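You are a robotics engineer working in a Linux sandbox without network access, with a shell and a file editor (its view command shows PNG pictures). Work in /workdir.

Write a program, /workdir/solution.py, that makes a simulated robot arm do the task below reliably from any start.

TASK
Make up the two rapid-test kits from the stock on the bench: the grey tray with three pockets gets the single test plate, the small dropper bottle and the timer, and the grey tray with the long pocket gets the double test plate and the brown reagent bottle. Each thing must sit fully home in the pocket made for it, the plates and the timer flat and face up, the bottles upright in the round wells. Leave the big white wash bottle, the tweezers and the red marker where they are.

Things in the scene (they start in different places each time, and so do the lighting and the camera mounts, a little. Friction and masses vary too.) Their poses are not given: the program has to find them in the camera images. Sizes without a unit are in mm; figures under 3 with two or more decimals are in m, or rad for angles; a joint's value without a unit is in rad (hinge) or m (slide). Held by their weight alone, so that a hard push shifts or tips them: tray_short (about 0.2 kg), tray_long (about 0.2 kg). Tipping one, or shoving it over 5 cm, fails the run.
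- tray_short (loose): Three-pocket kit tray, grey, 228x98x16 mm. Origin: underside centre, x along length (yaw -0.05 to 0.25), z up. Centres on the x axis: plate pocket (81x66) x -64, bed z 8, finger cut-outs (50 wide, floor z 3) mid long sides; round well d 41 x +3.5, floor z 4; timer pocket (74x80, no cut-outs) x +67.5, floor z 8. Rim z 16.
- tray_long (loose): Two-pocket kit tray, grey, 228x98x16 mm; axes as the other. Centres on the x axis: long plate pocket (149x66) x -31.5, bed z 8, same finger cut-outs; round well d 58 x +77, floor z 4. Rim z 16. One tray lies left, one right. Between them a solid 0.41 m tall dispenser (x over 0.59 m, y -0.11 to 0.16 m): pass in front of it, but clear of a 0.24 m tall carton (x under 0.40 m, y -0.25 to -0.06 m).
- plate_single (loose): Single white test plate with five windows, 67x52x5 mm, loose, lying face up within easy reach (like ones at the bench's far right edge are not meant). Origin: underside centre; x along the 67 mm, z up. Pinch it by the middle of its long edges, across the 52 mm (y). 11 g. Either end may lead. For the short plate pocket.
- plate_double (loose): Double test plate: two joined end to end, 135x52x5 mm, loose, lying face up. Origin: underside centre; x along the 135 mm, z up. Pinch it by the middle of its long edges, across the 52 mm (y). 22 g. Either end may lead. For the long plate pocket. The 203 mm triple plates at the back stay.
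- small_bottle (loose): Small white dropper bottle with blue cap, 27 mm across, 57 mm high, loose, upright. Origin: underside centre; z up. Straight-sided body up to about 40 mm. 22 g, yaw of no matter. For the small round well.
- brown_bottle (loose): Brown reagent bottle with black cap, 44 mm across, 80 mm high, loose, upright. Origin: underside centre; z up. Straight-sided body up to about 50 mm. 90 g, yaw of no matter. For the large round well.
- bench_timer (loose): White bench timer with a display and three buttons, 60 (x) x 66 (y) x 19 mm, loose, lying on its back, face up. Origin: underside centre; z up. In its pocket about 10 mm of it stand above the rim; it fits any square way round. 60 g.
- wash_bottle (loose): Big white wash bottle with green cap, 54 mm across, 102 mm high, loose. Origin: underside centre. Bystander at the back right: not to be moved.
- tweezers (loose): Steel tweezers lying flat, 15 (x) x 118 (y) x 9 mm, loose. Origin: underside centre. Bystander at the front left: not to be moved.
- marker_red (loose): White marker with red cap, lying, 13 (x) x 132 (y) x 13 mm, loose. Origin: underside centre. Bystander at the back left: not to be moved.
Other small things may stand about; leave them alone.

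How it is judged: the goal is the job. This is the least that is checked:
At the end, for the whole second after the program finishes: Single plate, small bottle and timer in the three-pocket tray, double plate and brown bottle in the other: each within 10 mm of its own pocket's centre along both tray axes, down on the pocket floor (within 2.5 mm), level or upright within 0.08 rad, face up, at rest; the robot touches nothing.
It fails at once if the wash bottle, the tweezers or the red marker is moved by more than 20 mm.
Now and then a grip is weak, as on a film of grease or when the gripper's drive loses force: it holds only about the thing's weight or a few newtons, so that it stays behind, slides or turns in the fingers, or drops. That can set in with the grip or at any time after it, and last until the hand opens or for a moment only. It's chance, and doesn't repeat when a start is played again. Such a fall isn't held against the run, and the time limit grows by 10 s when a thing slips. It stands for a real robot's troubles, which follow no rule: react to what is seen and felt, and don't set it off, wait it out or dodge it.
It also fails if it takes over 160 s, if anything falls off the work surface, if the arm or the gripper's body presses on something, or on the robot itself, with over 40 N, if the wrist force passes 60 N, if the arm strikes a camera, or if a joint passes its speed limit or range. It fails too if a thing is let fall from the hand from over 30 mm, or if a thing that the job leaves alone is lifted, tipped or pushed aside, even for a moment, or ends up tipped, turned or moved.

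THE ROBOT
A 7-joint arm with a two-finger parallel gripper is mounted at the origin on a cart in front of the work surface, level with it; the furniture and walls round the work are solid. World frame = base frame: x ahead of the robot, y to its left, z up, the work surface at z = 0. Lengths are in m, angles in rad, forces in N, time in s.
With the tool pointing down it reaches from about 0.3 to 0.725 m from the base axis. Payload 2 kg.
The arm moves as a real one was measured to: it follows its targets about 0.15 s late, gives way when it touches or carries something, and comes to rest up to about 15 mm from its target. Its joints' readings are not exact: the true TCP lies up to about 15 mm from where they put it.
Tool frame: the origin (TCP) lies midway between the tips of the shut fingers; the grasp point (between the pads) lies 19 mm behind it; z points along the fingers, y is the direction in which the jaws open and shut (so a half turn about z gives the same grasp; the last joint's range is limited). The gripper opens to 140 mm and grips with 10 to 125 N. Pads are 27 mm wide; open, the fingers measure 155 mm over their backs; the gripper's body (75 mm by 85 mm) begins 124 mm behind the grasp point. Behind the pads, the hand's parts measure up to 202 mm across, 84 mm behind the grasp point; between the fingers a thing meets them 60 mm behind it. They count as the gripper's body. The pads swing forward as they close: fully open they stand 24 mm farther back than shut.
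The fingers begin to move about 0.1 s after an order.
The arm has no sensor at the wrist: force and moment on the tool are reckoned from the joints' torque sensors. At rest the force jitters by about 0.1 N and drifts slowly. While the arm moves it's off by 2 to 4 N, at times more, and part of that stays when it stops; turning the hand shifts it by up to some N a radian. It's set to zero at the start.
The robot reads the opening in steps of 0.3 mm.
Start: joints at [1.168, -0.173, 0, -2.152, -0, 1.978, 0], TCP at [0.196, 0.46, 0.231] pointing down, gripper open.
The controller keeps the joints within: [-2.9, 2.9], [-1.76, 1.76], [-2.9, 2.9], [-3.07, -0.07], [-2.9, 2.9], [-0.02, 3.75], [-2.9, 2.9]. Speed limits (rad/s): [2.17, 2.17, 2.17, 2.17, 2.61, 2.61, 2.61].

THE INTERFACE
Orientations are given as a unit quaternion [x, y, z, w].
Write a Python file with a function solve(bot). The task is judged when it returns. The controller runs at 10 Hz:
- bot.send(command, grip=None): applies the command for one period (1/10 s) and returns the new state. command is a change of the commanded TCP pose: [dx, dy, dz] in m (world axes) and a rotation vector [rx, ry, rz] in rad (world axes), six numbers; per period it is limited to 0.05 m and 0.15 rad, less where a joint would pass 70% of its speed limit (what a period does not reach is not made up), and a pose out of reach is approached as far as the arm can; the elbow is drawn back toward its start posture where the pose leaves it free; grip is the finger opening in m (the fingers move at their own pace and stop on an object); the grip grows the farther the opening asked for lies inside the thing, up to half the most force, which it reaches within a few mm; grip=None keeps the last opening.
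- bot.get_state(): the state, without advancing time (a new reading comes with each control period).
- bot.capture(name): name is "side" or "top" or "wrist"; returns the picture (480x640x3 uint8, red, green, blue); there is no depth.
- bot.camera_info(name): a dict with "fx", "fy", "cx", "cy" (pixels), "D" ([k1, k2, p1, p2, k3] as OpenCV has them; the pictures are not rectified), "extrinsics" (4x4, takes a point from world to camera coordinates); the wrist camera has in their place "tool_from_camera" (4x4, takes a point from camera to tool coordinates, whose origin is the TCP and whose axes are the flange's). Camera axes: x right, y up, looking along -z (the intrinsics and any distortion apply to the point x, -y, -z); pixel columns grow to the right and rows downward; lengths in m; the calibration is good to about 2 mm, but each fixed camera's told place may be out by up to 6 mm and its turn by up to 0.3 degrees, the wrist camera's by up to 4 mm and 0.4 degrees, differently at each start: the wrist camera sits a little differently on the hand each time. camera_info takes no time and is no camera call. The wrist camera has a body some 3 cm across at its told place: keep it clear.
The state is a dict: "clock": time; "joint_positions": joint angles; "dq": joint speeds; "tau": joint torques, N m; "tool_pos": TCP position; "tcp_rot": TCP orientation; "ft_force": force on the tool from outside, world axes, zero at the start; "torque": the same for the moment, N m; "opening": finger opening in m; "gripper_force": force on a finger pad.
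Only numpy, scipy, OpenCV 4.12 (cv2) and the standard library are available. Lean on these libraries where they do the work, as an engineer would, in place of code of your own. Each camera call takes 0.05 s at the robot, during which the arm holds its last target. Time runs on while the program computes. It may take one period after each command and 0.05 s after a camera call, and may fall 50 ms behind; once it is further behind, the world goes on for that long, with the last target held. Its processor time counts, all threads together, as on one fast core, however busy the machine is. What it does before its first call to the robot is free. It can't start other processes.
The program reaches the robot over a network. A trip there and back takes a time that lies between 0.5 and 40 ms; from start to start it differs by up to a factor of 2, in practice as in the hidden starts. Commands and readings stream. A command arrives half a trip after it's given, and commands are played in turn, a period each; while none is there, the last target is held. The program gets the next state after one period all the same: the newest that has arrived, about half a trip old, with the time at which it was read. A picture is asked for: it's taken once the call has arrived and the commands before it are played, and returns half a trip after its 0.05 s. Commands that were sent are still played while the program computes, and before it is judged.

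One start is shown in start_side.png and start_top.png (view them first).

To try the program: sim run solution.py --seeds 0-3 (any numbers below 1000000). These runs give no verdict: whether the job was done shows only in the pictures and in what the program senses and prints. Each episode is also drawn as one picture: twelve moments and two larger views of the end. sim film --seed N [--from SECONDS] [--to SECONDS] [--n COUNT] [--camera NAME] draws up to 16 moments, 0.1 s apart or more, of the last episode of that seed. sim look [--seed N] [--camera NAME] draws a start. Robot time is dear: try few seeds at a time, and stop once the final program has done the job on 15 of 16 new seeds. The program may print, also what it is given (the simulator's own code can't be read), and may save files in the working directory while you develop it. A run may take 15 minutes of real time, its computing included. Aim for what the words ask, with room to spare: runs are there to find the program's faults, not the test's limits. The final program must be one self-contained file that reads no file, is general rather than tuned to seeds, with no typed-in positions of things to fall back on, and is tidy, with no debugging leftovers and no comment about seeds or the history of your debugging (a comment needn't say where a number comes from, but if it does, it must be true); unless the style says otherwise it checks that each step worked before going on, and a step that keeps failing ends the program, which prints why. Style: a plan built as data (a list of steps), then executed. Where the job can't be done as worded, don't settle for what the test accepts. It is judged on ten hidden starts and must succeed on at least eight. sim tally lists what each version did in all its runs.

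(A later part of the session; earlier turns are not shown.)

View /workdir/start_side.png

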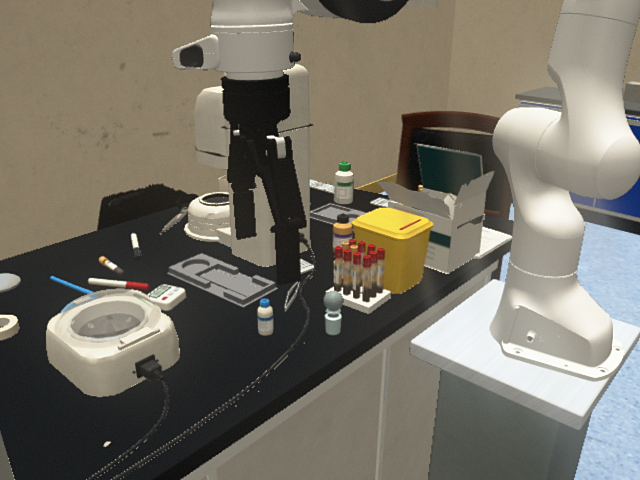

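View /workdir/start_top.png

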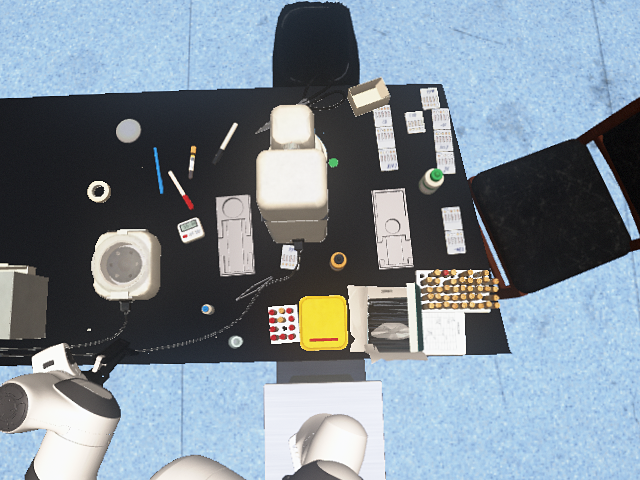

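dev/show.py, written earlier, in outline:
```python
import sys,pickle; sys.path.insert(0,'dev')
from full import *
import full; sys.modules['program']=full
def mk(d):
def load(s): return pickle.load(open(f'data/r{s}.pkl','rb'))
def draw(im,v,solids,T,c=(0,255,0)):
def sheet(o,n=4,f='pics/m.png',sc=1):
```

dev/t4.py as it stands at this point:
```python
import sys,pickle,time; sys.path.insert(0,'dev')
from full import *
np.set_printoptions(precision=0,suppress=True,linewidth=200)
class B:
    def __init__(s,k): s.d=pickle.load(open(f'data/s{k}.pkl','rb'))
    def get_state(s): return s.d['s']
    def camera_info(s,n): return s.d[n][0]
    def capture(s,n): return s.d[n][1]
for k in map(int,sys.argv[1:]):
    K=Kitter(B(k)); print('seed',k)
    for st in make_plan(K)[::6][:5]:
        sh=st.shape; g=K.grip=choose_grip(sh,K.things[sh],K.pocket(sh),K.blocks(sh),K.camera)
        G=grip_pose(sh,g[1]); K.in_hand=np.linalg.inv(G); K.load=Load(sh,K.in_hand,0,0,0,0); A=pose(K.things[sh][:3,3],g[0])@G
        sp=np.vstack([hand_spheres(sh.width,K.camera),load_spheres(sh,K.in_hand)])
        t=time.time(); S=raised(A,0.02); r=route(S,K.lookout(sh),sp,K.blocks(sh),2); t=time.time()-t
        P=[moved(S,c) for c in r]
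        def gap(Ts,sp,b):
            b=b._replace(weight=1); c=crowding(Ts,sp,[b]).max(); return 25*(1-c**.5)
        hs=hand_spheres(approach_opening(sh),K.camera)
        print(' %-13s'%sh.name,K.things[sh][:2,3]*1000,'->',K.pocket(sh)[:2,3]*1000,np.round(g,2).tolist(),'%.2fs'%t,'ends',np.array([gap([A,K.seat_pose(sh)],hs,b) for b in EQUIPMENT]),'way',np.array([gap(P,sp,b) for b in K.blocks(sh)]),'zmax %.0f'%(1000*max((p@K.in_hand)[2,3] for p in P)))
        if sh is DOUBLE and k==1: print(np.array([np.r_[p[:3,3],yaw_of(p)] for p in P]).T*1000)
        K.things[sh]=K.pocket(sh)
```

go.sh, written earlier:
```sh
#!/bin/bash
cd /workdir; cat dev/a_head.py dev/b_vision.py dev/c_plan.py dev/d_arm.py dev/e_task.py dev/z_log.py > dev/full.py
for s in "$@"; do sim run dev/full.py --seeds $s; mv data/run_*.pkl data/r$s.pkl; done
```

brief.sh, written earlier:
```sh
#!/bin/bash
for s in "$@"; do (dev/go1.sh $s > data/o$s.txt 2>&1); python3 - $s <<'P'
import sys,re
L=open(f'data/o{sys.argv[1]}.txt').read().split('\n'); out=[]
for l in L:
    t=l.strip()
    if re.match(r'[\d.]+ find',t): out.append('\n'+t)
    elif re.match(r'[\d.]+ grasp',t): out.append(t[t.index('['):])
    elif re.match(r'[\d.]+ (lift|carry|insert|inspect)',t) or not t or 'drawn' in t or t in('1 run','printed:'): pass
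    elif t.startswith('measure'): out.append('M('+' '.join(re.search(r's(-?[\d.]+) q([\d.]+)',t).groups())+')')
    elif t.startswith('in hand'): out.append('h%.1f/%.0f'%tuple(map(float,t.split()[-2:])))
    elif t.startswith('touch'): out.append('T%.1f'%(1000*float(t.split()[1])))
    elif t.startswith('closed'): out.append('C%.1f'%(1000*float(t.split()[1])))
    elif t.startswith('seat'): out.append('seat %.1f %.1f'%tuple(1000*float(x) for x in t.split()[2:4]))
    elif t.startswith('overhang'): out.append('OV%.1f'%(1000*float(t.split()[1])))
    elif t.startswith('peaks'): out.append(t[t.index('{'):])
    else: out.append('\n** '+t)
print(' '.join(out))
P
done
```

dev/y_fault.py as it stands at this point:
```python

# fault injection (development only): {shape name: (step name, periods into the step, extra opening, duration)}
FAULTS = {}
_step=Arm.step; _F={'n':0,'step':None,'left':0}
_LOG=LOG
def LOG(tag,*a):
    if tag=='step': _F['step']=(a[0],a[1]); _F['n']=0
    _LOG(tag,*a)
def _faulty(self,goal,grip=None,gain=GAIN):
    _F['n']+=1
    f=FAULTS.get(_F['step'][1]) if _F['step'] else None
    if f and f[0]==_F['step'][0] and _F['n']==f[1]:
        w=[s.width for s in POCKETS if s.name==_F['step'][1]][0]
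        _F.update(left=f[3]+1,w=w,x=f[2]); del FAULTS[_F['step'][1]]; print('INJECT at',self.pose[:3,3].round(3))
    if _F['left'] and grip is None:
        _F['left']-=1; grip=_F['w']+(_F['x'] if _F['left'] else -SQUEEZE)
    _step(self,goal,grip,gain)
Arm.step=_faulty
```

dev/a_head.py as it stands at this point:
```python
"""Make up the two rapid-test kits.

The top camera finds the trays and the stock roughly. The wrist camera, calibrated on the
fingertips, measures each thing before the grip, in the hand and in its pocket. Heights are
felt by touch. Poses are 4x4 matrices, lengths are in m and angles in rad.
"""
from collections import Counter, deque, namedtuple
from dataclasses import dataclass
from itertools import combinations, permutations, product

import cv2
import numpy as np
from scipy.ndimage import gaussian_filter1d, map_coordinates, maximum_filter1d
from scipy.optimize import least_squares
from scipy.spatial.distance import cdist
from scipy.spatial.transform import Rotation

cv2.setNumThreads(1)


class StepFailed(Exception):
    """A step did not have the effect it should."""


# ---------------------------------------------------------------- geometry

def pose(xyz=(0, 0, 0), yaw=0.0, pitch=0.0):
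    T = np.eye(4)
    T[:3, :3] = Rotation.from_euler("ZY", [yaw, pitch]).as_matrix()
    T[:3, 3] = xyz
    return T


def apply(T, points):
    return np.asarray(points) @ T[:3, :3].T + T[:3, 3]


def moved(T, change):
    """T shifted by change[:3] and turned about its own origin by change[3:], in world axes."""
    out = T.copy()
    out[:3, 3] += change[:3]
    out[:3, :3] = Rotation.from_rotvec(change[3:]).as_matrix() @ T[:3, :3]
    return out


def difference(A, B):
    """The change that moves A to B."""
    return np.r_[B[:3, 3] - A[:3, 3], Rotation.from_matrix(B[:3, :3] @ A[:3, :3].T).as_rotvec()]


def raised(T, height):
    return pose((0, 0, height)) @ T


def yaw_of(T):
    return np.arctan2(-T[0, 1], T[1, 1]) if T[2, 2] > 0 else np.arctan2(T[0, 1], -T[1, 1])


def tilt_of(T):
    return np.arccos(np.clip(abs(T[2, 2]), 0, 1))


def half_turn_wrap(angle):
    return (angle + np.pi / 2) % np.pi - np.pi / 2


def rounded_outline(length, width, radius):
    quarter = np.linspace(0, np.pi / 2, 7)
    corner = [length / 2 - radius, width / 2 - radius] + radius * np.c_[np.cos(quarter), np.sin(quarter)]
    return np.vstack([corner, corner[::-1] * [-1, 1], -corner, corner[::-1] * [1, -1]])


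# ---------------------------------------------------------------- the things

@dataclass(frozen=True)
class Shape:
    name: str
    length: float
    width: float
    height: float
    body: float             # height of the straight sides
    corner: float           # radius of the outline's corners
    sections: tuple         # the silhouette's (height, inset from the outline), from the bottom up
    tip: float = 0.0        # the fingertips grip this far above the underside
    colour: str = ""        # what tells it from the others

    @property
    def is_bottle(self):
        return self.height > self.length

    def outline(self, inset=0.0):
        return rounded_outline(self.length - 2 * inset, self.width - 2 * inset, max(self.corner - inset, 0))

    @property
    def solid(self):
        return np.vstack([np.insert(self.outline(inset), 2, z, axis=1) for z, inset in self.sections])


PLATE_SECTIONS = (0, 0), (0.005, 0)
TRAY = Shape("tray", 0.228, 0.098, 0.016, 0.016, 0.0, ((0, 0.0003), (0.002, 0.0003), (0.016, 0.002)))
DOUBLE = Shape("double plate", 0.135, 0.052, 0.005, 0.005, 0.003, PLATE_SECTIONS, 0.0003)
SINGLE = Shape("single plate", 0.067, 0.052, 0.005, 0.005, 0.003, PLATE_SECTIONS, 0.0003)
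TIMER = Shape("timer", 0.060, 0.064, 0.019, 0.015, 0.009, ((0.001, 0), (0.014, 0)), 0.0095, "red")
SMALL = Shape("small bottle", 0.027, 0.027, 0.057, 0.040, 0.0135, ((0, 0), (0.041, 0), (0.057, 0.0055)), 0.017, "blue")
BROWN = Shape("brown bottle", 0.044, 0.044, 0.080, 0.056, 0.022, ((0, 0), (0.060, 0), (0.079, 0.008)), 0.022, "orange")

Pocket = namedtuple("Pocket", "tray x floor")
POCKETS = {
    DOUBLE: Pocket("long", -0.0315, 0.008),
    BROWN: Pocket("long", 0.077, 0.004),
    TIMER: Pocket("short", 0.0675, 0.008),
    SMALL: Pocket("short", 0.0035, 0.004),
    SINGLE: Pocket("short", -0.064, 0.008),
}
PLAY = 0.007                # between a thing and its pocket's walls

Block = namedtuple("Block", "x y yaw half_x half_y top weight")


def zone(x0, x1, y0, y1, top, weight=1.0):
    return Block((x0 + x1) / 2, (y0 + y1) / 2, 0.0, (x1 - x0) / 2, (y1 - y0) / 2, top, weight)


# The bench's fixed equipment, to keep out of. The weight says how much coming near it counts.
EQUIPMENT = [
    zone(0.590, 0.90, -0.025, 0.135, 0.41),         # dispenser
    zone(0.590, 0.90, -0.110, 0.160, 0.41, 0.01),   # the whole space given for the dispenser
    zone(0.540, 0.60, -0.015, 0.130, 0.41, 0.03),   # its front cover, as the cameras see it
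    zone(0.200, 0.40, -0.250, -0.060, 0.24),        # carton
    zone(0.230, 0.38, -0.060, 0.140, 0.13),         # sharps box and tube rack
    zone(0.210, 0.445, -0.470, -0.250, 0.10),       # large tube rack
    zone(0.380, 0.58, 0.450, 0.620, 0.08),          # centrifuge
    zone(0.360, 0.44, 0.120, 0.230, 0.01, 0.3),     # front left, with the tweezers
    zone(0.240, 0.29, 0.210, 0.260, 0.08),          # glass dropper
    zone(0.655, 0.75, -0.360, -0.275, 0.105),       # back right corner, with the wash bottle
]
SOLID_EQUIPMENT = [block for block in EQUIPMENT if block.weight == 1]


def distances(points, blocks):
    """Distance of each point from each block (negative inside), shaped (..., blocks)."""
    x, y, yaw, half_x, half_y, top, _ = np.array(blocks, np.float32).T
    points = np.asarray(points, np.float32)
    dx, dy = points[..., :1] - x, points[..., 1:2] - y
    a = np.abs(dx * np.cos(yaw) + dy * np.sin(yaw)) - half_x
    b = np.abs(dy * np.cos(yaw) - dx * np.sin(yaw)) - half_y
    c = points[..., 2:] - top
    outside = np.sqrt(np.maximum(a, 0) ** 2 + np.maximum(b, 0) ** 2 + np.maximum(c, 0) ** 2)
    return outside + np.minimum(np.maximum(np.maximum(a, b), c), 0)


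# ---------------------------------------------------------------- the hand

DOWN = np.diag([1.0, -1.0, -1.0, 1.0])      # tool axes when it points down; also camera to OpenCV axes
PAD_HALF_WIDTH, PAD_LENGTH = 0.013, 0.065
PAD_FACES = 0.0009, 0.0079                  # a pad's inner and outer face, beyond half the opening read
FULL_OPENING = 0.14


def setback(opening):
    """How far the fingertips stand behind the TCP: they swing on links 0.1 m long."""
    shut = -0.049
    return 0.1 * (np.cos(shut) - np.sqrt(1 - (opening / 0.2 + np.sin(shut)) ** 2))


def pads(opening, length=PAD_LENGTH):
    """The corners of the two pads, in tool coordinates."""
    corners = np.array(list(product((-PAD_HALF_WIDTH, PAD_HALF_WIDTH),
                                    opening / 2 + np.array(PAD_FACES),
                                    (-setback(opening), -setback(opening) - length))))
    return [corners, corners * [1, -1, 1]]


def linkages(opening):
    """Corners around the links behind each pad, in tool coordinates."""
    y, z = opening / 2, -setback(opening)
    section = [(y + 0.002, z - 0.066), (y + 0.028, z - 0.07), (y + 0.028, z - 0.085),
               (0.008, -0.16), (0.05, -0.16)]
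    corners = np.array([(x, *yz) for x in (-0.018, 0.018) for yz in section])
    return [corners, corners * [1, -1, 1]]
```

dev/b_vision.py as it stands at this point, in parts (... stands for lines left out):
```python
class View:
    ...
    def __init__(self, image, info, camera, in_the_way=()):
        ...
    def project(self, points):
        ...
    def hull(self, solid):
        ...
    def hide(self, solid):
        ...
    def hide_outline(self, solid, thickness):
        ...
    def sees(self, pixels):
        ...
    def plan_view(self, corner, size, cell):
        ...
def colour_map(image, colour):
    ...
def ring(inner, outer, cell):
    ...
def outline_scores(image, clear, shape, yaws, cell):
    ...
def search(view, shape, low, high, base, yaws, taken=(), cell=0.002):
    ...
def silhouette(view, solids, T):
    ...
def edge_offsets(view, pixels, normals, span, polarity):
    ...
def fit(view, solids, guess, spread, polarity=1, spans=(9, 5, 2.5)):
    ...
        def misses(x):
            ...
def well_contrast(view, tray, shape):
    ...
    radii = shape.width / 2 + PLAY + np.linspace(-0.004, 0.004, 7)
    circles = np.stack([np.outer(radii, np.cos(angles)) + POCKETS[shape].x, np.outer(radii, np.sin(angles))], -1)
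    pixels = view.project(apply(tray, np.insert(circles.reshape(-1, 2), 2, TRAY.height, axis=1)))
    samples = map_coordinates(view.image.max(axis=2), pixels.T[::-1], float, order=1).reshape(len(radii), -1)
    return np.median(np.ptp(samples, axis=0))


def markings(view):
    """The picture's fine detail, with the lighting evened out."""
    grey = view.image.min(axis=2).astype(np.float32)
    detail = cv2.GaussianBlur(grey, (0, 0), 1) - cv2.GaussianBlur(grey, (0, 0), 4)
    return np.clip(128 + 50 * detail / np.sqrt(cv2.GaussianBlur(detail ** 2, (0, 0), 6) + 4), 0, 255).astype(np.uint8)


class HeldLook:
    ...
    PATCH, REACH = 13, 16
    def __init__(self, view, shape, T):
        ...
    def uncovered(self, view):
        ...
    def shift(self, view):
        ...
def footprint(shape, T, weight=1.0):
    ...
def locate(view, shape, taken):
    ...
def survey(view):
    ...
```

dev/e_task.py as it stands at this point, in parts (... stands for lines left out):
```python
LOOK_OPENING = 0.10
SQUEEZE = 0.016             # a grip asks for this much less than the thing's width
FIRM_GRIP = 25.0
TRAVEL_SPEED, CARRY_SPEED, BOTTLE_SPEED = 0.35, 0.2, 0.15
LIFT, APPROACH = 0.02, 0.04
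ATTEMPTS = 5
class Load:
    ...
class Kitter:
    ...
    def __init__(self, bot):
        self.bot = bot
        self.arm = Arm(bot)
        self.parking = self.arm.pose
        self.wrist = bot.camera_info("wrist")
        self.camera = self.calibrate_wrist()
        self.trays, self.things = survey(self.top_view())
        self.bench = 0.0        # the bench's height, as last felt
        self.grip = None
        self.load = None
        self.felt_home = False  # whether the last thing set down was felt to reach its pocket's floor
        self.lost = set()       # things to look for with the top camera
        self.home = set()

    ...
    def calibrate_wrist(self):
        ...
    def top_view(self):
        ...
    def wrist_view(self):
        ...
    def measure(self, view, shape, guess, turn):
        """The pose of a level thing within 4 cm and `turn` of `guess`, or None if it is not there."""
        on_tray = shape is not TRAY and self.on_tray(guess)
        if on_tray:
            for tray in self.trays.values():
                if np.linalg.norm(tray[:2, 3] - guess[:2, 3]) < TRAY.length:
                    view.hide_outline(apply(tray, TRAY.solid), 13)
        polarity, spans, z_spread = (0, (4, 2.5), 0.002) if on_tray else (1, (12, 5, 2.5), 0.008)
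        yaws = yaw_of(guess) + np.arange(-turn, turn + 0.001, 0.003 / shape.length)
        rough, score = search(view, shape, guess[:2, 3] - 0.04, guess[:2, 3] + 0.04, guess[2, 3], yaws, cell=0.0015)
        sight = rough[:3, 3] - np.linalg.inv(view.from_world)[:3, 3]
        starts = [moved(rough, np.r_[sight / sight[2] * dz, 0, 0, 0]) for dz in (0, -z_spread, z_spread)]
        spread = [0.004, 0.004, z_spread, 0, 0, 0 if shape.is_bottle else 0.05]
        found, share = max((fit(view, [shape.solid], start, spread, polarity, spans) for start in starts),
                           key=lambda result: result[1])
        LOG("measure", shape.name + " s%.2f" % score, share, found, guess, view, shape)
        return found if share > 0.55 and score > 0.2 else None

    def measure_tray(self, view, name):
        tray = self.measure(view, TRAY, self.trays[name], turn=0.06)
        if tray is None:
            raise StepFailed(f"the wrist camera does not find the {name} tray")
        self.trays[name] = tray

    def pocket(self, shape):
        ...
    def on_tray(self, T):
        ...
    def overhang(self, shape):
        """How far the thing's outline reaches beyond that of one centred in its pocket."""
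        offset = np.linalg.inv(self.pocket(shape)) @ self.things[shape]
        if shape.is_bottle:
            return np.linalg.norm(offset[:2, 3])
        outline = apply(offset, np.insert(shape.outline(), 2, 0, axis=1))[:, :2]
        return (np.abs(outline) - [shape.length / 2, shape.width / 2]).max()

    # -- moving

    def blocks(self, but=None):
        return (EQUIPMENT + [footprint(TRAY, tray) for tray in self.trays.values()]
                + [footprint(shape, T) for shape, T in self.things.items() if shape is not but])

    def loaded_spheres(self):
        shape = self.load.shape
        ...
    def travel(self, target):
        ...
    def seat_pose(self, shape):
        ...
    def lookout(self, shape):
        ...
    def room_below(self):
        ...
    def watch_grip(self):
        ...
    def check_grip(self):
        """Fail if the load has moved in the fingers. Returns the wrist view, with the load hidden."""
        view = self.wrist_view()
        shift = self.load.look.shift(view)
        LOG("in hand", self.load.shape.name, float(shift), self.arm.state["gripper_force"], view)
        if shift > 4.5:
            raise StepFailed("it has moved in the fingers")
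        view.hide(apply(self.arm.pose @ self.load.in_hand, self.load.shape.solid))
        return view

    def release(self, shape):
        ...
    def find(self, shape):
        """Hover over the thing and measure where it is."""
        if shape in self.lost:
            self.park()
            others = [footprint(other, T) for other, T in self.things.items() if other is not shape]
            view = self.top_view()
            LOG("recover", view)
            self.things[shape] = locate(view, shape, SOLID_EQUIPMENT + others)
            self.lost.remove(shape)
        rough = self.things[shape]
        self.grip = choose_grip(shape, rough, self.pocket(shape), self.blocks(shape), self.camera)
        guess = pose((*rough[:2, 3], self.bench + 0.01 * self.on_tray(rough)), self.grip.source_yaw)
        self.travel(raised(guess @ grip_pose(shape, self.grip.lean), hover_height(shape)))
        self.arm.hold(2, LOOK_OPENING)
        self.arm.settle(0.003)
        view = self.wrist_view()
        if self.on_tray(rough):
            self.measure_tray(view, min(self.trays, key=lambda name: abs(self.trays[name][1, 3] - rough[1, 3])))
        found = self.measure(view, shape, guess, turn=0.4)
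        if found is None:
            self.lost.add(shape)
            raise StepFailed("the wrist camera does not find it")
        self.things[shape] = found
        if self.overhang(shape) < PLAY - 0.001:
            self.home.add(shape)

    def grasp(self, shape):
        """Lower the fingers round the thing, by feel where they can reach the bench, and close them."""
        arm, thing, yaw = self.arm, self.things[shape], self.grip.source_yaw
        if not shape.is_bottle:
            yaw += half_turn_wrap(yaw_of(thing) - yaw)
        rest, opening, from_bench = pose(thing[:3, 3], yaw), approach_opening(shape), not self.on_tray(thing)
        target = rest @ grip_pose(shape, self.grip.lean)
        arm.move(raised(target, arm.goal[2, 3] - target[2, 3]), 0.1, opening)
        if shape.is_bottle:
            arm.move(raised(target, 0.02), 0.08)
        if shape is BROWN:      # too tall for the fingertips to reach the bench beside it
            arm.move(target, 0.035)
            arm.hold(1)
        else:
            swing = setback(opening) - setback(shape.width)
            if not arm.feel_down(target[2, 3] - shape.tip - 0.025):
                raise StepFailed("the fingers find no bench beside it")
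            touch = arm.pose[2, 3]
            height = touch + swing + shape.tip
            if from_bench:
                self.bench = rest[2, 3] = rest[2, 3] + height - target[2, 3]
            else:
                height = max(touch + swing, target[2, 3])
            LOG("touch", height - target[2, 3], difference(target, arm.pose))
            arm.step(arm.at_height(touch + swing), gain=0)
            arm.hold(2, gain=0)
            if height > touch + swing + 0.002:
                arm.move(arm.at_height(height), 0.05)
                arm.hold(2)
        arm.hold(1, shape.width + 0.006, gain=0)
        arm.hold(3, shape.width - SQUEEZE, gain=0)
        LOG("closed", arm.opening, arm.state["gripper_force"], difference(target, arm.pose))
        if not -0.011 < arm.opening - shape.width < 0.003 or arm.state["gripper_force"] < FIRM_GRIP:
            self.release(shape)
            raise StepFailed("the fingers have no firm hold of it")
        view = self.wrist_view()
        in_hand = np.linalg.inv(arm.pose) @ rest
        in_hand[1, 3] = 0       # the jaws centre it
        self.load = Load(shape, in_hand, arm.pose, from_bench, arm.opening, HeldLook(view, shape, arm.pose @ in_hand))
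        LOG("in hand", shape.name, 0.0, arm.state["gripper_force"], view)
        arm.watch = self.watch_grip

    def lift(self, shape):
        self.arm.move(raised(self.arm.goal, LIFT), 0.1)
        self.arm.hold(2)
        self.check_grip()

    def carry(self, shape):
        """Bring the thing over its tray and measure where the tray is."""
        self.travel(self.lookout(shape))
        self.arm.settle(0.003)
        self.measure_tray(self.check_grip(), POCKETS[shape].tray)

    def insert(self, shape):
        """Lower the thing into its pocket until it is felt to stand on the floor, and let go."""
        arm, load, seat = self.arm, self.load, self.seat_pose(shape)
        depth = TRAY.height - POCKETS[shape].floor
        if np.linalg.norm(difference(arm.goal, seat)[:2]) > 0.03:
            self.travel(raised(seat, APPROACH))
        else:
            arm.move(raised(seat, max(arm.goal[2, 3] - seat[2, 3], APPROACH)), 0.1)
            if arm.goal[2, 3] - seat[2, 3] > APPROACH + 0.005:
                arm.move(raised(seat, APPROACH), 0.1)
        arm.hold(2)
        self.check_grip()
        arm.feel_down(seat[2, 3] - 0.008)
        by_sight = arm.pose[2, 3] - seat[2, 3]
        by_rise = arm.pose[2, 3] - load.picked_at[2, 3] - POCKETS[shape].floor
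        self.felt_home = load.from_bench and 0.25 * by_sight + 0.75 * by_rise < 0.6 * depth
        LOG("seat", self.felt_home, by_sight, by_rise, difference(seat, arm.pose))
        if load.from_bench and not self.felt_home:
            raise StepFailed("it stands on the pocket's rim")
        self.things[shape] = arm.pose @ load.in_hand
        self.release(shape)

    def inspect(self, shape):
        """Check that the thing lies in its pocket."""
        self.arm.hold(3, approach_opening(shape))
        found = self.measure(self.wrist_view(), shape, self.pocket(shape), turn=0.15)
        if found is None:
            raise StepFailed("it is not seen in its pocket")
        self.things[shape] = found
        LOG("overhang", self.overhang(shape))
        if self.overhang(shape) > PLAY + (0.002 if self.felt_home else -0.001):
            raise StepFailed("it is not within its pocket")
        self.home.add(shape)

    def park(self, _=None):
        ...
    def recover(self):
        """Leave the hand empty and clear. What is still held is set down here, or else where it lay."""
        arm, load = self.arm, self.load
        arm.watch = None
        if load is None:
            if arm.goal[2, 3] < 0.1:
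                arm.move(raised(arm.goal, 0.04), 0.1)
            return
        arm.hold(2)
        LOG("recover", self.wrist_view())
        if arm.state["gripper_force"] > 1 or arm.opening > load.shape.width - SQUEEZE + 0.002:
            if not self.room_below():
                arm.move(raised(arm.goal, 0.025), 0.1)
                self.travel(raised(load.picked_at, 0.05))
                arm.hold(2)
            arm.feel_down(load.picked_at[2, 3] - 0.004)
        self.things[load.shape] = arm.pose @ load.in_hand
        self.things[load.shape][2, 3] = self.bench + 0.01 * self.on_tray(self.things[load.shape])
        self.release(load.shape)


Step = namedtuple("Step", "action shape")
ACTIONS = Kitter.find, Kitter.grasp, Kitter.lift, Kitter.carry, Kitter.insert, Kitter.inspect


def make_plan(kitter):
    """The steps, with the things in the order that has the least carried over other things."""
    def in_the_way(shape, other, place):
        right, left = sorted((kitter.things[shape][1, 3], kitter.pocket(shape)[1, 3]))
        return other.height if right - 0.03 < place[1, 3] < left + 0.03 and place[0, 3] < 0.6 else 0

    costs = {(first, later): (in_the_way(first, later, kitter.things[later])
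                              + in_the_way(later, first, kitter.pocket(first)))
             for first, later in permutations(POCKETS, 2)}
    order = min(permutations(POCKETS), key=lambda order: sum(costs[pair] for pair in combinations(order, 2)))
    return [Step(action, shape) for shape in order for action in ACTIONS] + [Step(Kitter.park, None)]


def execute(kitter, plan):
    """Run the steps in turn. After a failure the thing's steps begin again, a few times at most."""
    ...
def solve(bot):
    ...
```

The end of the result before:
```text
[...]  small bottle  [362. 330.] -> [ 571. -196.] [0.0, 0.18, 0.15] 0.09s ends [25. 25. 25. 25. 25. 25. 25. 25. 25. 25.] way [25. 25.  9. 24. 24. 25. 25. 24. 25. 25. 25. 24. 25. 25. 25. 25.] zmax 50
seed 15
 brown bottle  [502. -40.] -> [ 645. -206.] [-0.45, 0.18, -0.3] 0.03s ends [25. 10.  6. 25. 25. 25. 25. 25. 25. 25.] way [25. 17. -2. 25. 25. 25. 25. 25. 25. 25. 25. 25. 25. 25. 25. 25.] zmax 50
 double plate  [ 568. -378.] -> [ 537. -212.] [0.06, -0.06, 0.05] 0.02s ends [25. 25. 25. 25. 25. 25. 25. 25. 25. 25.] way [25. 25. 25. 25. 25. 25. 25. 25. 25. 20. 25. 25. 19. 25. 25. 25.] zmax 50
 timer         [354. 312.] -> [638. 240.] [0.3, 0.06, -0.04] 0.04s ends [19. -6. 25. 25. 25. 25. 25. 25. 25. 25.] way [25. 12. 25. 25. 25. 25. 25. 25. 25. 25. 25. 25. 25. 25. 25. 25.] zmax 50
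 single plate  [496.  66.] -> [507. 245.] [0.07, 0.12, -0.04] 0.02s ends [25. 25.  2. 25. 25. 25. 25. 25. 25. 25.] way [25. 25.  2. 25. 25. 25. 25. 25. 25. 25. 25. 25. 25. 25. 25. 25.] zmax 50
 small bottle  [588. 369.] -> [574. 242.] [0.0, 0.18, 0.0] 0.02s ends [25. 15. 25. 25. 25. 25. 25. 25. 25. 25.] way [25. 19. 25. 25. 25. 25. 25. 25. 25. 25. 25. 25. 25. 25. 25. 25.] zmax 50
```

```bash
cd /workdir; sed -i "s/self.pose\[:3,3\].round(3)/(self.pose[:3,3]*1000).round()/" dev/y_fault.py; F="{'brown bottle':('carry',9,-.002,6),'double plate':('carry',26,.003,2),'single plate':('insert',17,.003,2)}" dev/brief.sh 12;  F="{'timer':('carry',22,.003,2),'small bottle':('carry',9,.002,3),'brown bottle':('carry',7,.002,3)}" dev/brief.sh 13
```

```text

** seed 12: ran (83.56 s, 4.83 s of it while the program computed) {'wrist_N': 18.06, 'joint_speed': 0.45} 
0.0 find brown bottle M(0.69 0.95) [0.0, 0.12, -0.15] C40.1 h0.0/64 h0.0/63 
** INJECT at [424. 290.  67.] h0.0/63 M(0.46 0.89) h0.0/63 seat 1.9 2.0 M(0.71 0.87) OV0.7 
17.7 find timer M(0.91 1.00) [-0.04, 0.12, 0.01] T-2.0 C59.0 h0.0/64 h0.0/64 h0.0/64 M(0.52 0.94) h0.0/64 seat 2.6 -0.8 M(0.85 0.95) OV2.8 
35.3 find double plate M(0.88 0.99) [0.32, 0.12, -0.02] T-0.3 C47.6 h0.0/64 h0.0/63 
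** INJECT at [494. -60.  73.] 
** carry double plate: it slipped from the grip 
** recover 
46.2 find double plate M(0.49 0.83) [0.09, 0.18, -0.02] T1.7 C36.0 
** grasp double plate: the fingers have no firm hold of it 
53.1 find double plate M(0.69 0.65) [-0.06, -0.06, -0.02] T5.8 C36.0 
** grasp double plate: the fingers have no firm hold of it 
60.5 find double plate M(0.56 0.63) [-0.01, -0.06, -0.02] T7.6 C36.0 
** grasp double plate: the fingers have no firm hold of it 
67.1 find double plate M(0.56 0.59) [-0.02, 0.18, -0.02] T1.9 C47.6 h0.0/62 h0.0/61 h0.0/61 M(0.47 0.92) h0.0/61 seat 5.0 -0.9 M(0.67 0.90) OV9.5 
** inspect double plate: it is not within its pocket 
** Stopped: 5 attempts failed, the last at inspect double plate: it is not within its pocket

** seed 13: ran (64.92 s, 4.54 s of it while the program computed) {'wrist_N': 18.59, 'joint_speed': 0.28} 
0.0 find brown bottle M(0.67 0.90) [0.0, 0.12, -0.15] C39.8 h0.0/63 h0.0/63 
** INJECT at [380. 314.  56.] 
** carry brown bottle: the grip has gone weak 
** recover 
13.0 find brown bottle M(0.65 0.91) [0.0, 0.12, -0.15] C40.1 h0.0/63 h0.0/63 h0.0/63 M(0.53 0.92) h0.0/63 seat 2.5 1.7 M(0.65 0.92) OV1.1 
26.1 find timer M(0.84 1.00) [0.21, 0.18, 0.03] T-1.5 C58.5 h0.0/65 h0.0/65 
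** INJECT at [494. 131.  91.] 
** carry timer: it slipped from the grip 
** recover 
38.3 find timer M(-0.10 0.16) 
** find timer: the wrist camera does not find it 
40.9 find timer 
** recover M(0.58 0.72) [-0.54, -0.06, 0.03] T61.3 C47.9 
** grasp timer: the fingers have no firm hold of it 
53.4 find timer M(0.28 0.15) 
** find timer: the wrist camera does not find it 
55.8 find timer 
** recover M(0.35 0.22) 
** find timer: the wrist camera does not find it 
** Stopped: 5 attempts failed, the last at find timer: the wrist camera does not find it
```

```bash
cd /workdir; python3 dev/show.py 12 recover,measure 44 90; cp pics/m.png pics/m2.png;  python3 dev/show.py 13 recover,measure 36 70; python3 -c "
import cv2,numpy as np; cv2.imwrite('pics/m.png',np.vstack([cv2.imread('pics/m2.png'),cv2.imread('pics/m.png')]))"; grep -A3 -E "measure (double|timer)" data/o12.txt data/o13.txt | grep -E "measure (dou|tim)|touch"; sim film --seed 13 --from 36.4 --to 38 --n 8 --camera side
```

View /workdir/pics/m.png

```text
data/o12.txt:        measure timer s0.91 q1.00 [596.1 367.4   9.8] d [10.1 -2.6  9.8  0.   0.  58. ]
data/o12.txt-        touch -0.002 [ -0.    0.8 -15.3   1.5   0.9   6.8]
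data/o12.txt:        measure timer s0.85 q0.95 [ 633.2 -222.7   15.1] d [-1.4 -2.5  2.6  0.   0.  15.9]
data/o12.txt:        measure double plate s0.88 q0.99 [ 580.4 -384.9    8.5] d [  5.9 -15.4   0.8   0.    0.  -16. ]
data/o12.txt-        touch -0.0003 [-0.2  0.3 -3.7  1.5  1.5 -0.4]
data/o12.txt:        measure double plate s0.49 q0.83 [482.7 -23.1   9. ] d [   2.4  -43.5    0.8    0.     0.  -153.2]
data/o12.txt-        touch 0.0017 [ 1.  -0.6 -1.6 -1.1 -1.1 -0.9]
data/o12.txt:        measure double plate s0.69 q0.65 [492.6 -15.4   5.1] d [ 9.8  7.6 -5.5  0.   0.  51.2]
data/o12.txt-        touch 0.0058 [0.2 0.6 2.5 3.1 0.3 1.5]
data/o12.txt:        measure double plate s0.56 q0.63 [497.4  -8.6   3.2] d [ 4.8  6.9 -7.7  0.   0.  -9.8]
data/o12.txt-        touch 0.0076 [ 0.3  0.3  4.3  1.1  0.4 -3. ]
data/o12.txt:        measure double plate s0.56 q0.59 [504.6  -0.6   9.5] d [ 7.2  7.9 -1.4  0.   0.  20.7]
data/o12.txt-        touch 0.0019 [ 1.3  0.3 -1.5  0.9 -2.8  0.4]
data/o12.txt:        measure double plate s0.67 q0.90 [545.1 242.   16. ] d [ 8.5  0.   2.5  0.   0.  48. ]
data/o13.txt:        measure timer s0.84 q1.00 [591.4 368.7   9.4] d [ 1.4 -3.3  9.4  0.   0.  80.5]
data/o13.txt-        touch -0.0015 [ -0.1   0.3 -14.8   0.1   0.2   5.9]
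data/o13.txt:        measure timer s-0.10 q0.16 [524.   35.4   6.9] d [44.4 14.9 -1.   0.   0.  19.4]
data/o13.txt:        measure timer s0.58 q0.72 [415.2  83.2   4.9] d [ 1.2 -4.8 -3.   0.   0.  28.9]
data/o13.txt-        touch 0.0613 [-2.   4.6 48.   7.2 -3.9 -4.2]
data/o13.txt:        measure timer s0.28 q0.15 [375.6  96.1  67.3] d [-39.6  13.    1.    0.    0.  339.5]
data/o13.txt:        measure timer s0.35 q0.22 [370.4 100.4  74.2] d [-43.6  12.4   8.    0.    0.  533.2]
picture: /workdir/pics/part_1_13.png
```

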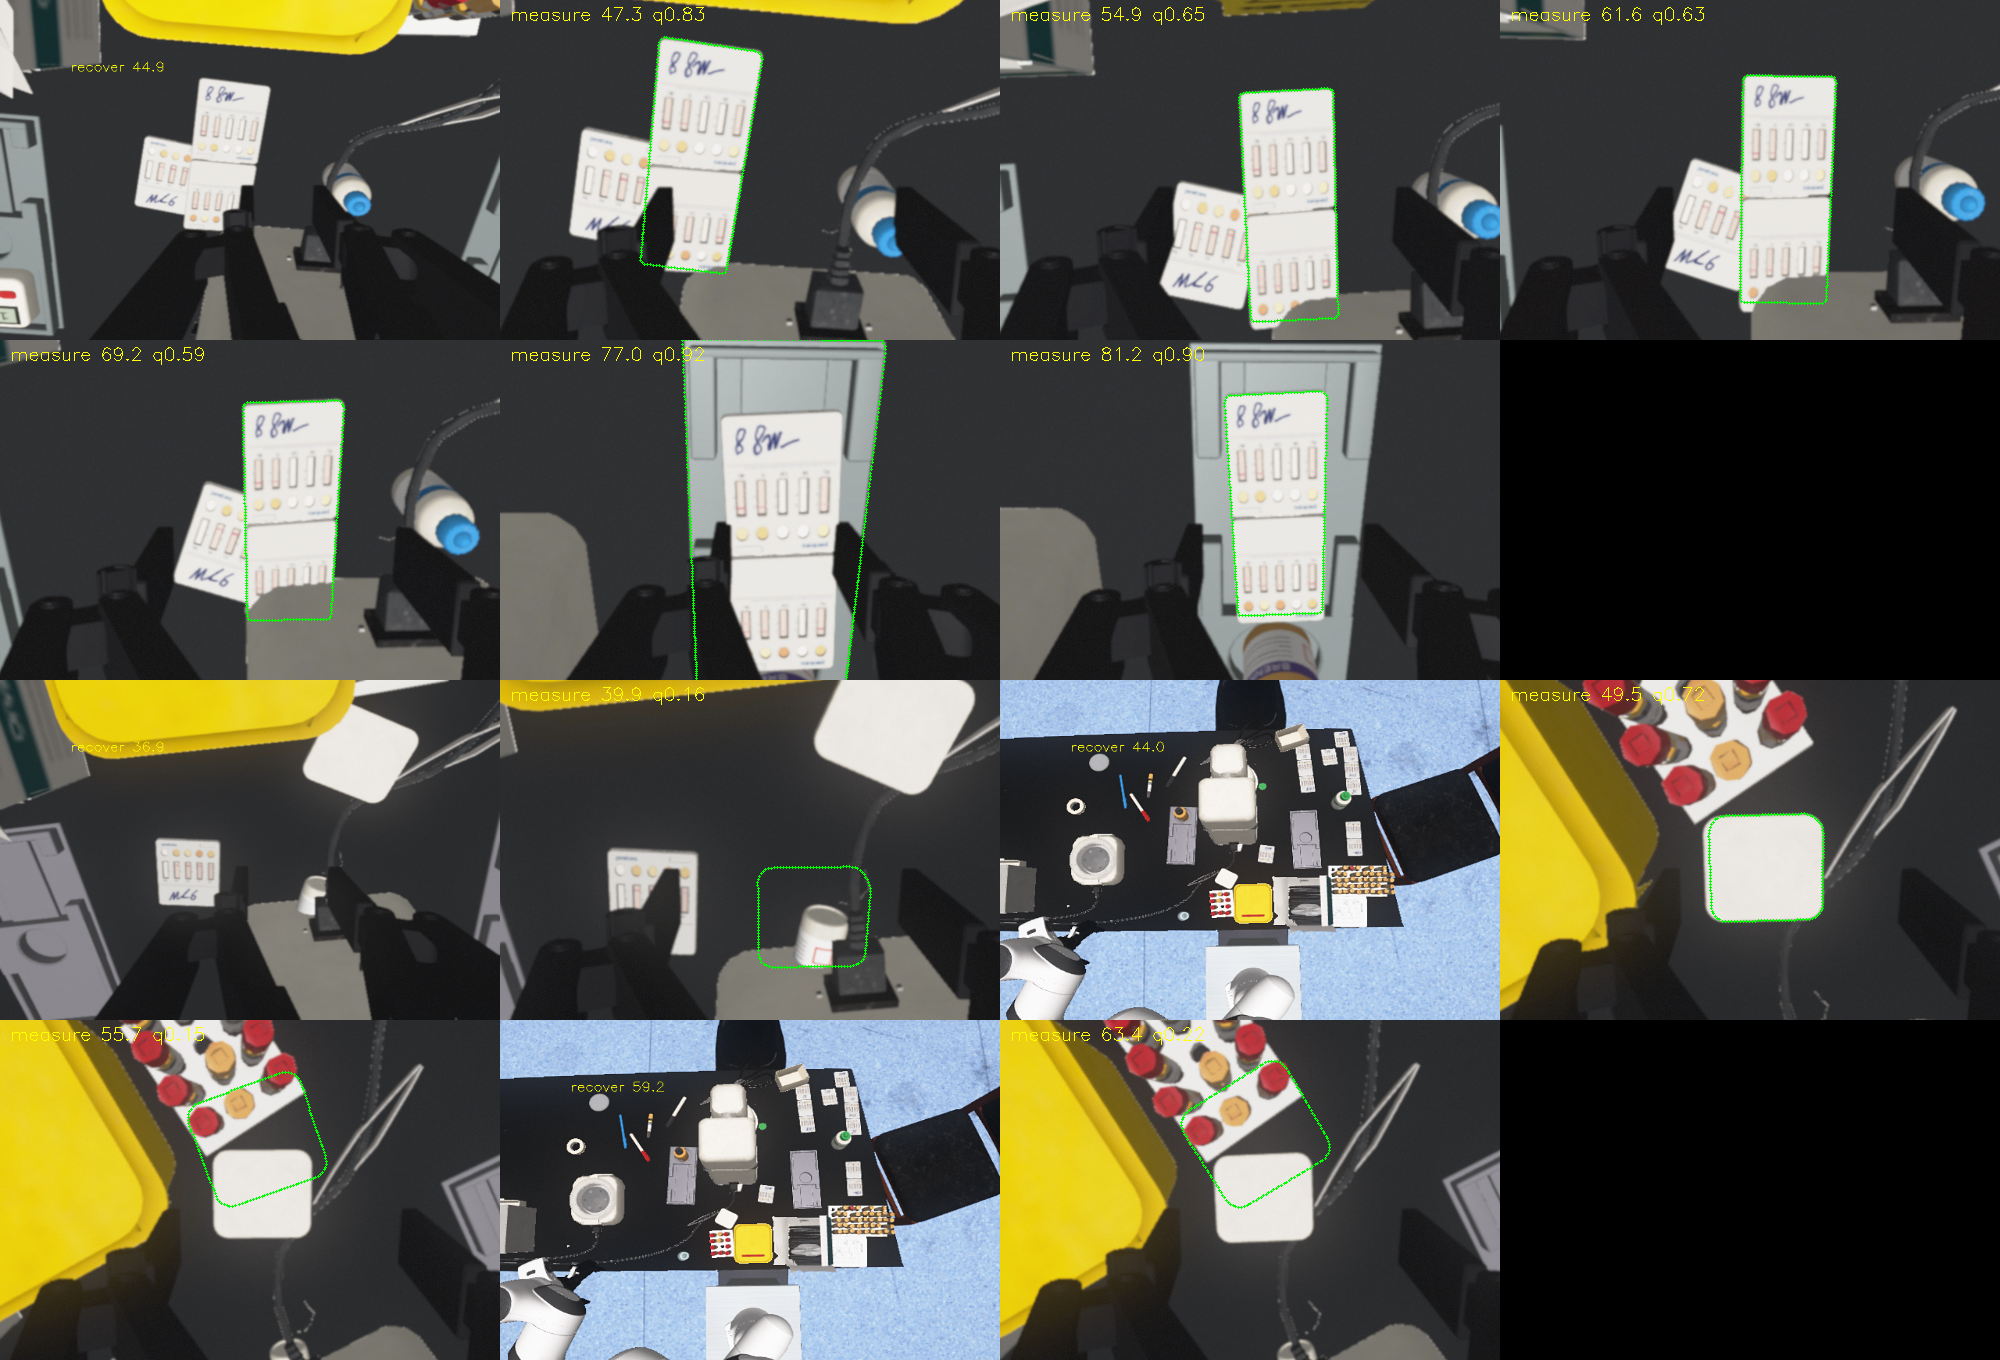

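```bash
cd /workdir; cat > dev/ed.py <<'E'
def sub(f,*pairs):
    s=open(f).read()
    for a,b in pairs:
        assert a in s,(f,a); s=s.replace(a,b)
    open(f,'w').write(s)
def cut(f,a,b,new):
    s=open(f).read(); i=s.index(a); j=s.index(b,i); open(f,'w').write(s[:i]+new+s[j:])
E
python3 - <<'E'
import sys; sys.path.insert(0,'dev')
from ed import *
sub('dev/a_head.py',("from dataclasses","from copy import deepcopy\nfrom dataclasses"))
sub('dev/b_vision.py',("def markings(view):",'''def print_share(view, shape, T):
    """The share of a flat thing's top that is printed on: none if it lies face down."""
    inside = np.zeros_like(view.clear)
    cv2.fillConvexPoly(inside, view.hull(apply(T, np.insert(shape.outline(0.005), 2, shape.body, axis=1))), 1)
    grey = view.image.min(axis=2)[inside > 0]
    return np.mean(grey < 0.85 * np.median(grey))


def markings(view):'''))
f='dev/e_task.py'
sub(f,("        if on_tray:\n            for tray","        if on_tray:\n            view = deepcopy(view)\n            for tray"),
 ("        self.trays[name] = tray\n","        self.trays[name] = tray\n        self.measured_trays.add(name)\n"),
 ("        self.lost = set() ","        self.measured_trays = set()     # those that the wrist camera has seen\n        self.lost = set() "),
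 ("""Returns the wrist view, with the load hidden.""","Returns the wrist view."),
 ("        view.hide(apply(self.arm.pose @ self.load.in_hand, self.load.shape.solid))\n",""),
 ("""            if from_bench:
                self.bench""","""            if from_bench and height > target[2, 3] + 0.01:
                raise StepFailed("the hand is stopped above the bench")
            if from_bench:
                self.bench"""),
 ("        if self.overhang(shape) < PLAY - 0.001:\n","        if self.is_home(view, shape, PLAY - 0.001):\n"),
 ("        found = self.measure(self.wrist_view(), shape, self.pocket(shape), turn=0.15)","        view = self.wrist_view()\n        found = self.measure(view, shape, self.pocket(shape), turn=0.15)"),
 ("""        if self.overhang(shape) > PLAY + (0.002 if self.felt_home else -0.001):
            raise StepFailed("it is not within its pocket")""","""        if not self.is_home(view, shape, PLAY + (0.001 if self.felt_home else -0.001)):
            raise StepFailed("it does not lie right in its pocket")"""),
 ("    # -- moving\n",'''    def is_home(self, view, shape, tolerance):
        return self.overhang(shape) < tolerance and (
            shape.is_bottle or print_share(view, shape, self.things[shape]) > 0.002)

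    # -- moving
'''),
 ("        arm.watch = None\n        if load is None:","        arm.watch = None\n        self.measured_trays.clear()\n        if load is None:"))
cut(f,"    def carry(","    def insert(",'''    def carry(self, shape):
        """Bring the thing over its tray, and measure the tray and how a plate sits in the hand."""
        arm, load, pocket = self.arm, self.load, POCKETS[shape]
        if pocket.x > 0.02 and pocket.tray in self.measured_trays:
            self.travel(raised(self.seat_pose(shape), APPROACH))    # the lookout would be over a filled pocket
            return
        self.travel(self.lookout(shape))
        arm.settle(0.003)
        view, held = self.check_grip(), arm.pose @ load.in_hand
        seen = self.measure(view, shape, held, turn=0.1) if shape in (SINGLE, DOUBLE) else None
        if seen is not None and np.linalg.norm(difference(held, seen)[:2]) < 0.015:
            held = moved(held, difference(held, seen) * [1, 1, 0, 0, 0, 1])
            load.in_hand = np.linalg.inv(arm.pose) @ held
        view.hide(apply(held, shape.solid))
        self.measure_tray(view, pocket.tray)

''')
cut(f,"def make_plan","    order = min",'''def make_plan(kitter):
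    """The steps, in the order that has the least carried over other things, above all over loose stock."""
    def in_the_way(shape, place):
        right, left = sorted((kitter.things[shape][1, 3], kitter.pocket(shape)[1, 3]))
        return right - 0.03 < place[1, 3] < left + 0.03 and place[0, 3] < 0.6

    costs = {(first, later): (in_the_way(first, kitter.things[later]) * (1 + 10 * later.height)
                              + in_the_way(later, kitter.pocket(first)) * first.height)
             for first, later in permutations(POCKETS, 2)}
''')
E
dev/go.sh; python3 - <<'E'
import sys; sys.path.insert(0,'dev')
from show import *
r={}
for s in (4,5,6,7,9,10,11,12,13):
  for tag,t,a in load(s)[0]:
    if tag=='measure' and a[5] in('timer','single plate','double plate') and a[1]>.69: r.setdefault(a[5],[]).append(round(float(print_share(mk(a[4]),SH[a[5]],a[2])),3))
for k in r: print(k,sorted(r[k]))
E
python3 dev/t4.py 12 13 14 15 | cut -c1-75
F="{'double plate':('carry',24,.003,2),'single plate':('insert',17,.003,2)}" dev/brief.sh 12;  F="{'timer':('carry',24,.003,2),'small bottle':('carry',7,.002,3),'single plate':('carry',6,.003,2)}" dev/brief.sh 13
```

```text
double plate [0.092, 0.099, 0.102, 0.104, 0.106, 0.109, 0.11, 0.111, 0.112, 0.115, 0.117, 0.117, 0.132, 0.139, 0.144, 0.148, 0.172, 0.204]
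timer [0.0, 0.217, 0.231, 0.24, 0.244, 0.244, 0.251, 0.251, 0.251, 0.253, 0.256, 0.26, 0.263, 0.263, 0.264, 0.264, 0.265, 0.266, 0.319]
single plate [0.055, 0.091, 0.115, 0.121, 0.126, 0.128, 0.136, 0.137, 0.139, 0.146, 0.152, 0.165, 0.168, 0.262]
seed 12
 brown bottle  [370. 312.] -> [635. 244.] [0.0, 0.12, -0.15] 0.03s ends [25
 single plate  [492. -57.] -> [ 495. -207.] [-0.15, -0.06, 0.01] 0.02s ends
 small bottle  [480.  79.] -> [ 562. -207.] [0.0, 0.12, 0.0] 0.04s ends [25
 timer         [586. 370.] -> [ 626. -206.] [-0.04, 0.12, 0.01] 0.10s ends 
 double plate  [ 574. -370.] -> [526. 246.] [0.32, 0.12, -0.02] 0.11s ends 
seed 13
 brown bottle  [362. 326.] -> [662. 241.] [0.0, 0.12, -0.15] 0.04s ends [25
 single plate  [504. -51.] -> [ 497. -193.] [-0.15, -0.06, 0.03] 0.02s ends
 small bottle  [492.  89.] -> [ 564. -191.] [0.0, 0.18, 0.0] 0.04s ends [25
 timer         [590. 372.] -> [ 628. -189.] [0.21, 0.18, 0.03] 0.11s ends [
 double plate  [ 558. -364.] -> [553. 246.] [-0.02, 0.12, -0.05] 0.12s ends
seed 14
 brown bottle  [492.  82.] -> [648. 253.] [-0.15, 0.12, 0.0] 0.02s ends [25
 single plate  [484. -37.] -> [ 505. -210.] [0.07, -0.06, 0.21] 0.02s ends 
 double plate  [ 574. -378.] -> [541. 234.] [0.36, 0.12, 0.17] 0.10s ends [
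 small bottle  [362. 330.] -> [ 571. -196.] [0.0, 0.12, 0.0] 0.08s ends [25
 timer         [580. 370.] -> [ 633. -182.] [0.21, 0.24, 0.21] 0.10s ends [
seed 15
 brown bottle  [502. -40.] -> [ 645. -206.] [-0.45, 0.18, -0.3] 0.03s ends 
 double plate  [ 568. -378.] -> [ 537. -212.] [0.06, -0.06, 0.05] 0.02s end
 timer         [354. 312.] -> [638. 240.] [0.3, 0.06, -0.04] 0.04s ends [19
 single plate  [496.  66.] -> [507. 245.] [0.07, 0.12, -0.04] 0.03s ends [2
 small bottle  [588. 369.] -> [574. 242.] [0.0, 0.18, 0.0] 0.02s ends [25. 

** seed 12: ran (114.92 s, 5.36 s of it while the program computed) {'wrist_N': 16.55, 'joint_speed': 0.42} 
0.0 find brown bottle M(0.69 0.95) [0.0, 0.12, -0.15] C40.1 h0.0/64 
** lift brown bottle: the grip has gone weak 
** recover 
11.6 find brown bottle M(0.68 0.92) [0.0, 0.12, -0.15] C40.1 h0.0/64 h0.5/36 h1.0/36 M(0.46 0.89) h0.5/36 seat -0.0 1.2 M(0.71 0.88) OV0.3 
24.5 find single plate M(0.90 1.00) [-0.15, -0.06, 0.01] T-0.9 C47.9 h0.0/64 h0.0/62 h0.0/62 M(0.46 0.73) M(0.36 0.99) h0.0/62 
** INJECT at [ 500. -218.   36.] 
** insert single plate: it slipped from the grip 
** recover 
38.6 find single plate M(0.48 1.00) M(0.65 1.00) [0.01, -0.06, 0.0] T0.0 C47.9 h0.0/64 h0.0/64 h0.0/64 M(0.46 0.99) M(0.36 1.00) h0.0/64 seat -2.6 -9.8 M(0.77 1.00) OV1.1 
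51.1 find small bottle M(1.00 0.89) [0.0, 0.12, 0.0] T-1.8 C22.9 h0.0/62 h0.0/62 h1.0/62 M(0.49 0.83) h1.0/62 seat 1.1 0.4 M(1.00 0.76) OV0.9 
67.4 find timer M(0.91 1.00) [-0.04, 0.18, -0.0] T-2.9 C58.7 h0.0/64 h0.0/64 h0.0/64 seat 2.2 -0.7 M(0.85 0.97) OV3.8 
85.9 find double plate M(0.88 0.99) [0.32, 0.12, -0.02] T-0.1 C47.6 h0.0/64 h0.0/63 
** INJECT at [ 500. -111.   74.] 
** carry double plate: it slipped from the grip 
** recover 
96.8 find double plate M(0.83 0.99) [-0.33, 0.12, -0.02] T-3.0 C47.9 h0.0/63 h0.0/62 h0.0/62 M(0.51 0.93) M(0.47 0.94) h0.0/62 seat 1.2 0.6 M(0.78 0.99) OV0.8 
** Both kits are made up.

** seed 13: ran (125.12 s, 6.29 s of it while the program computed) {'wrist_N': 16.29, 'joint_speed': 0.43} 
0.0 find brown bottle M(0.68 0.90) [0.0, 0.12, -0.15] C39.8 h0.0/63 h0.0/63 h0.0/63 M(0.52 0.92) h0.0/63 seat 6.5 2.2 M(0.70 0.83) OV4.6 
17.3 find single plate M(0.89 1.00) [-0.15, -0.06, 0.03] T-1.5 C47.6 h0.0/64 h0.0/63 
** INJECT at [507. -71.  25.] 
** carry single plate: it slipped from the grip 
** recover 
27.4 find single plate M(0.46 1.00) M(0.38 0.27) 
** find single plate: the wrist camera does not find it 
29.6 find single plate 
** recover M(0.88 1.00) [-0.15, -0.06, 0.03] T-0.9 C47.6 h0.0/63 h0.0/63 h0.0/63 M(0.40 1.00) M(0.38 1.00) h0.0/63 seat 1.6 -0.0 M(0.71 1.00) OV1.7 
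47.9 find small bottle M(1.00 0.99) [0.0, 0.18, 0.0] T-6.7 C22.7 h0.0/62 h0.0/62 
** INJECT at [492.  73.  45.] 
** carry small bottle: the grip has gone weak 
** recover 
59.7 find small bottle M(1.00 1.00) [0.0, 0.18, 0.0] T-5.8 C22.4 h0.0/62 h0.0/62 h0.0/62 M(0.52 0.90) h0.0/62 seat 0.8 0.5 M(1.00 0.74) OV3.0 
74.6 find timer M(0.85 1.00) [0.21, 0.18, 0.03] T-1.0 C58.2 h0.0/64 h0.0/64 
** INJECT at [487. 125.  50.] 
** carry timer: the grip has gone weak 
** recover 
88.0 find timer M(0.85 0.76) [-0.35, 0.12, 0.03] T-0.6 C58.7 h0.0/65 h0.0/65 h0.0/65 M(0.57 0.96) h0.0/65 seat 0.7 1.3 M(0.79 0.97) OV1.0 
103.0 find double plate M(0.93 0.99) [-0.02, 0.12, -0.05] T-0.2 C47.6 h0.0/65 h0.0/63 h0.0/63 M(0.43 1.00) M(0.48 0.94) h0.0/63 seat 2.1 -0.2 M(0.74 0.98) OV0.6 
** Both kits are made up.
```

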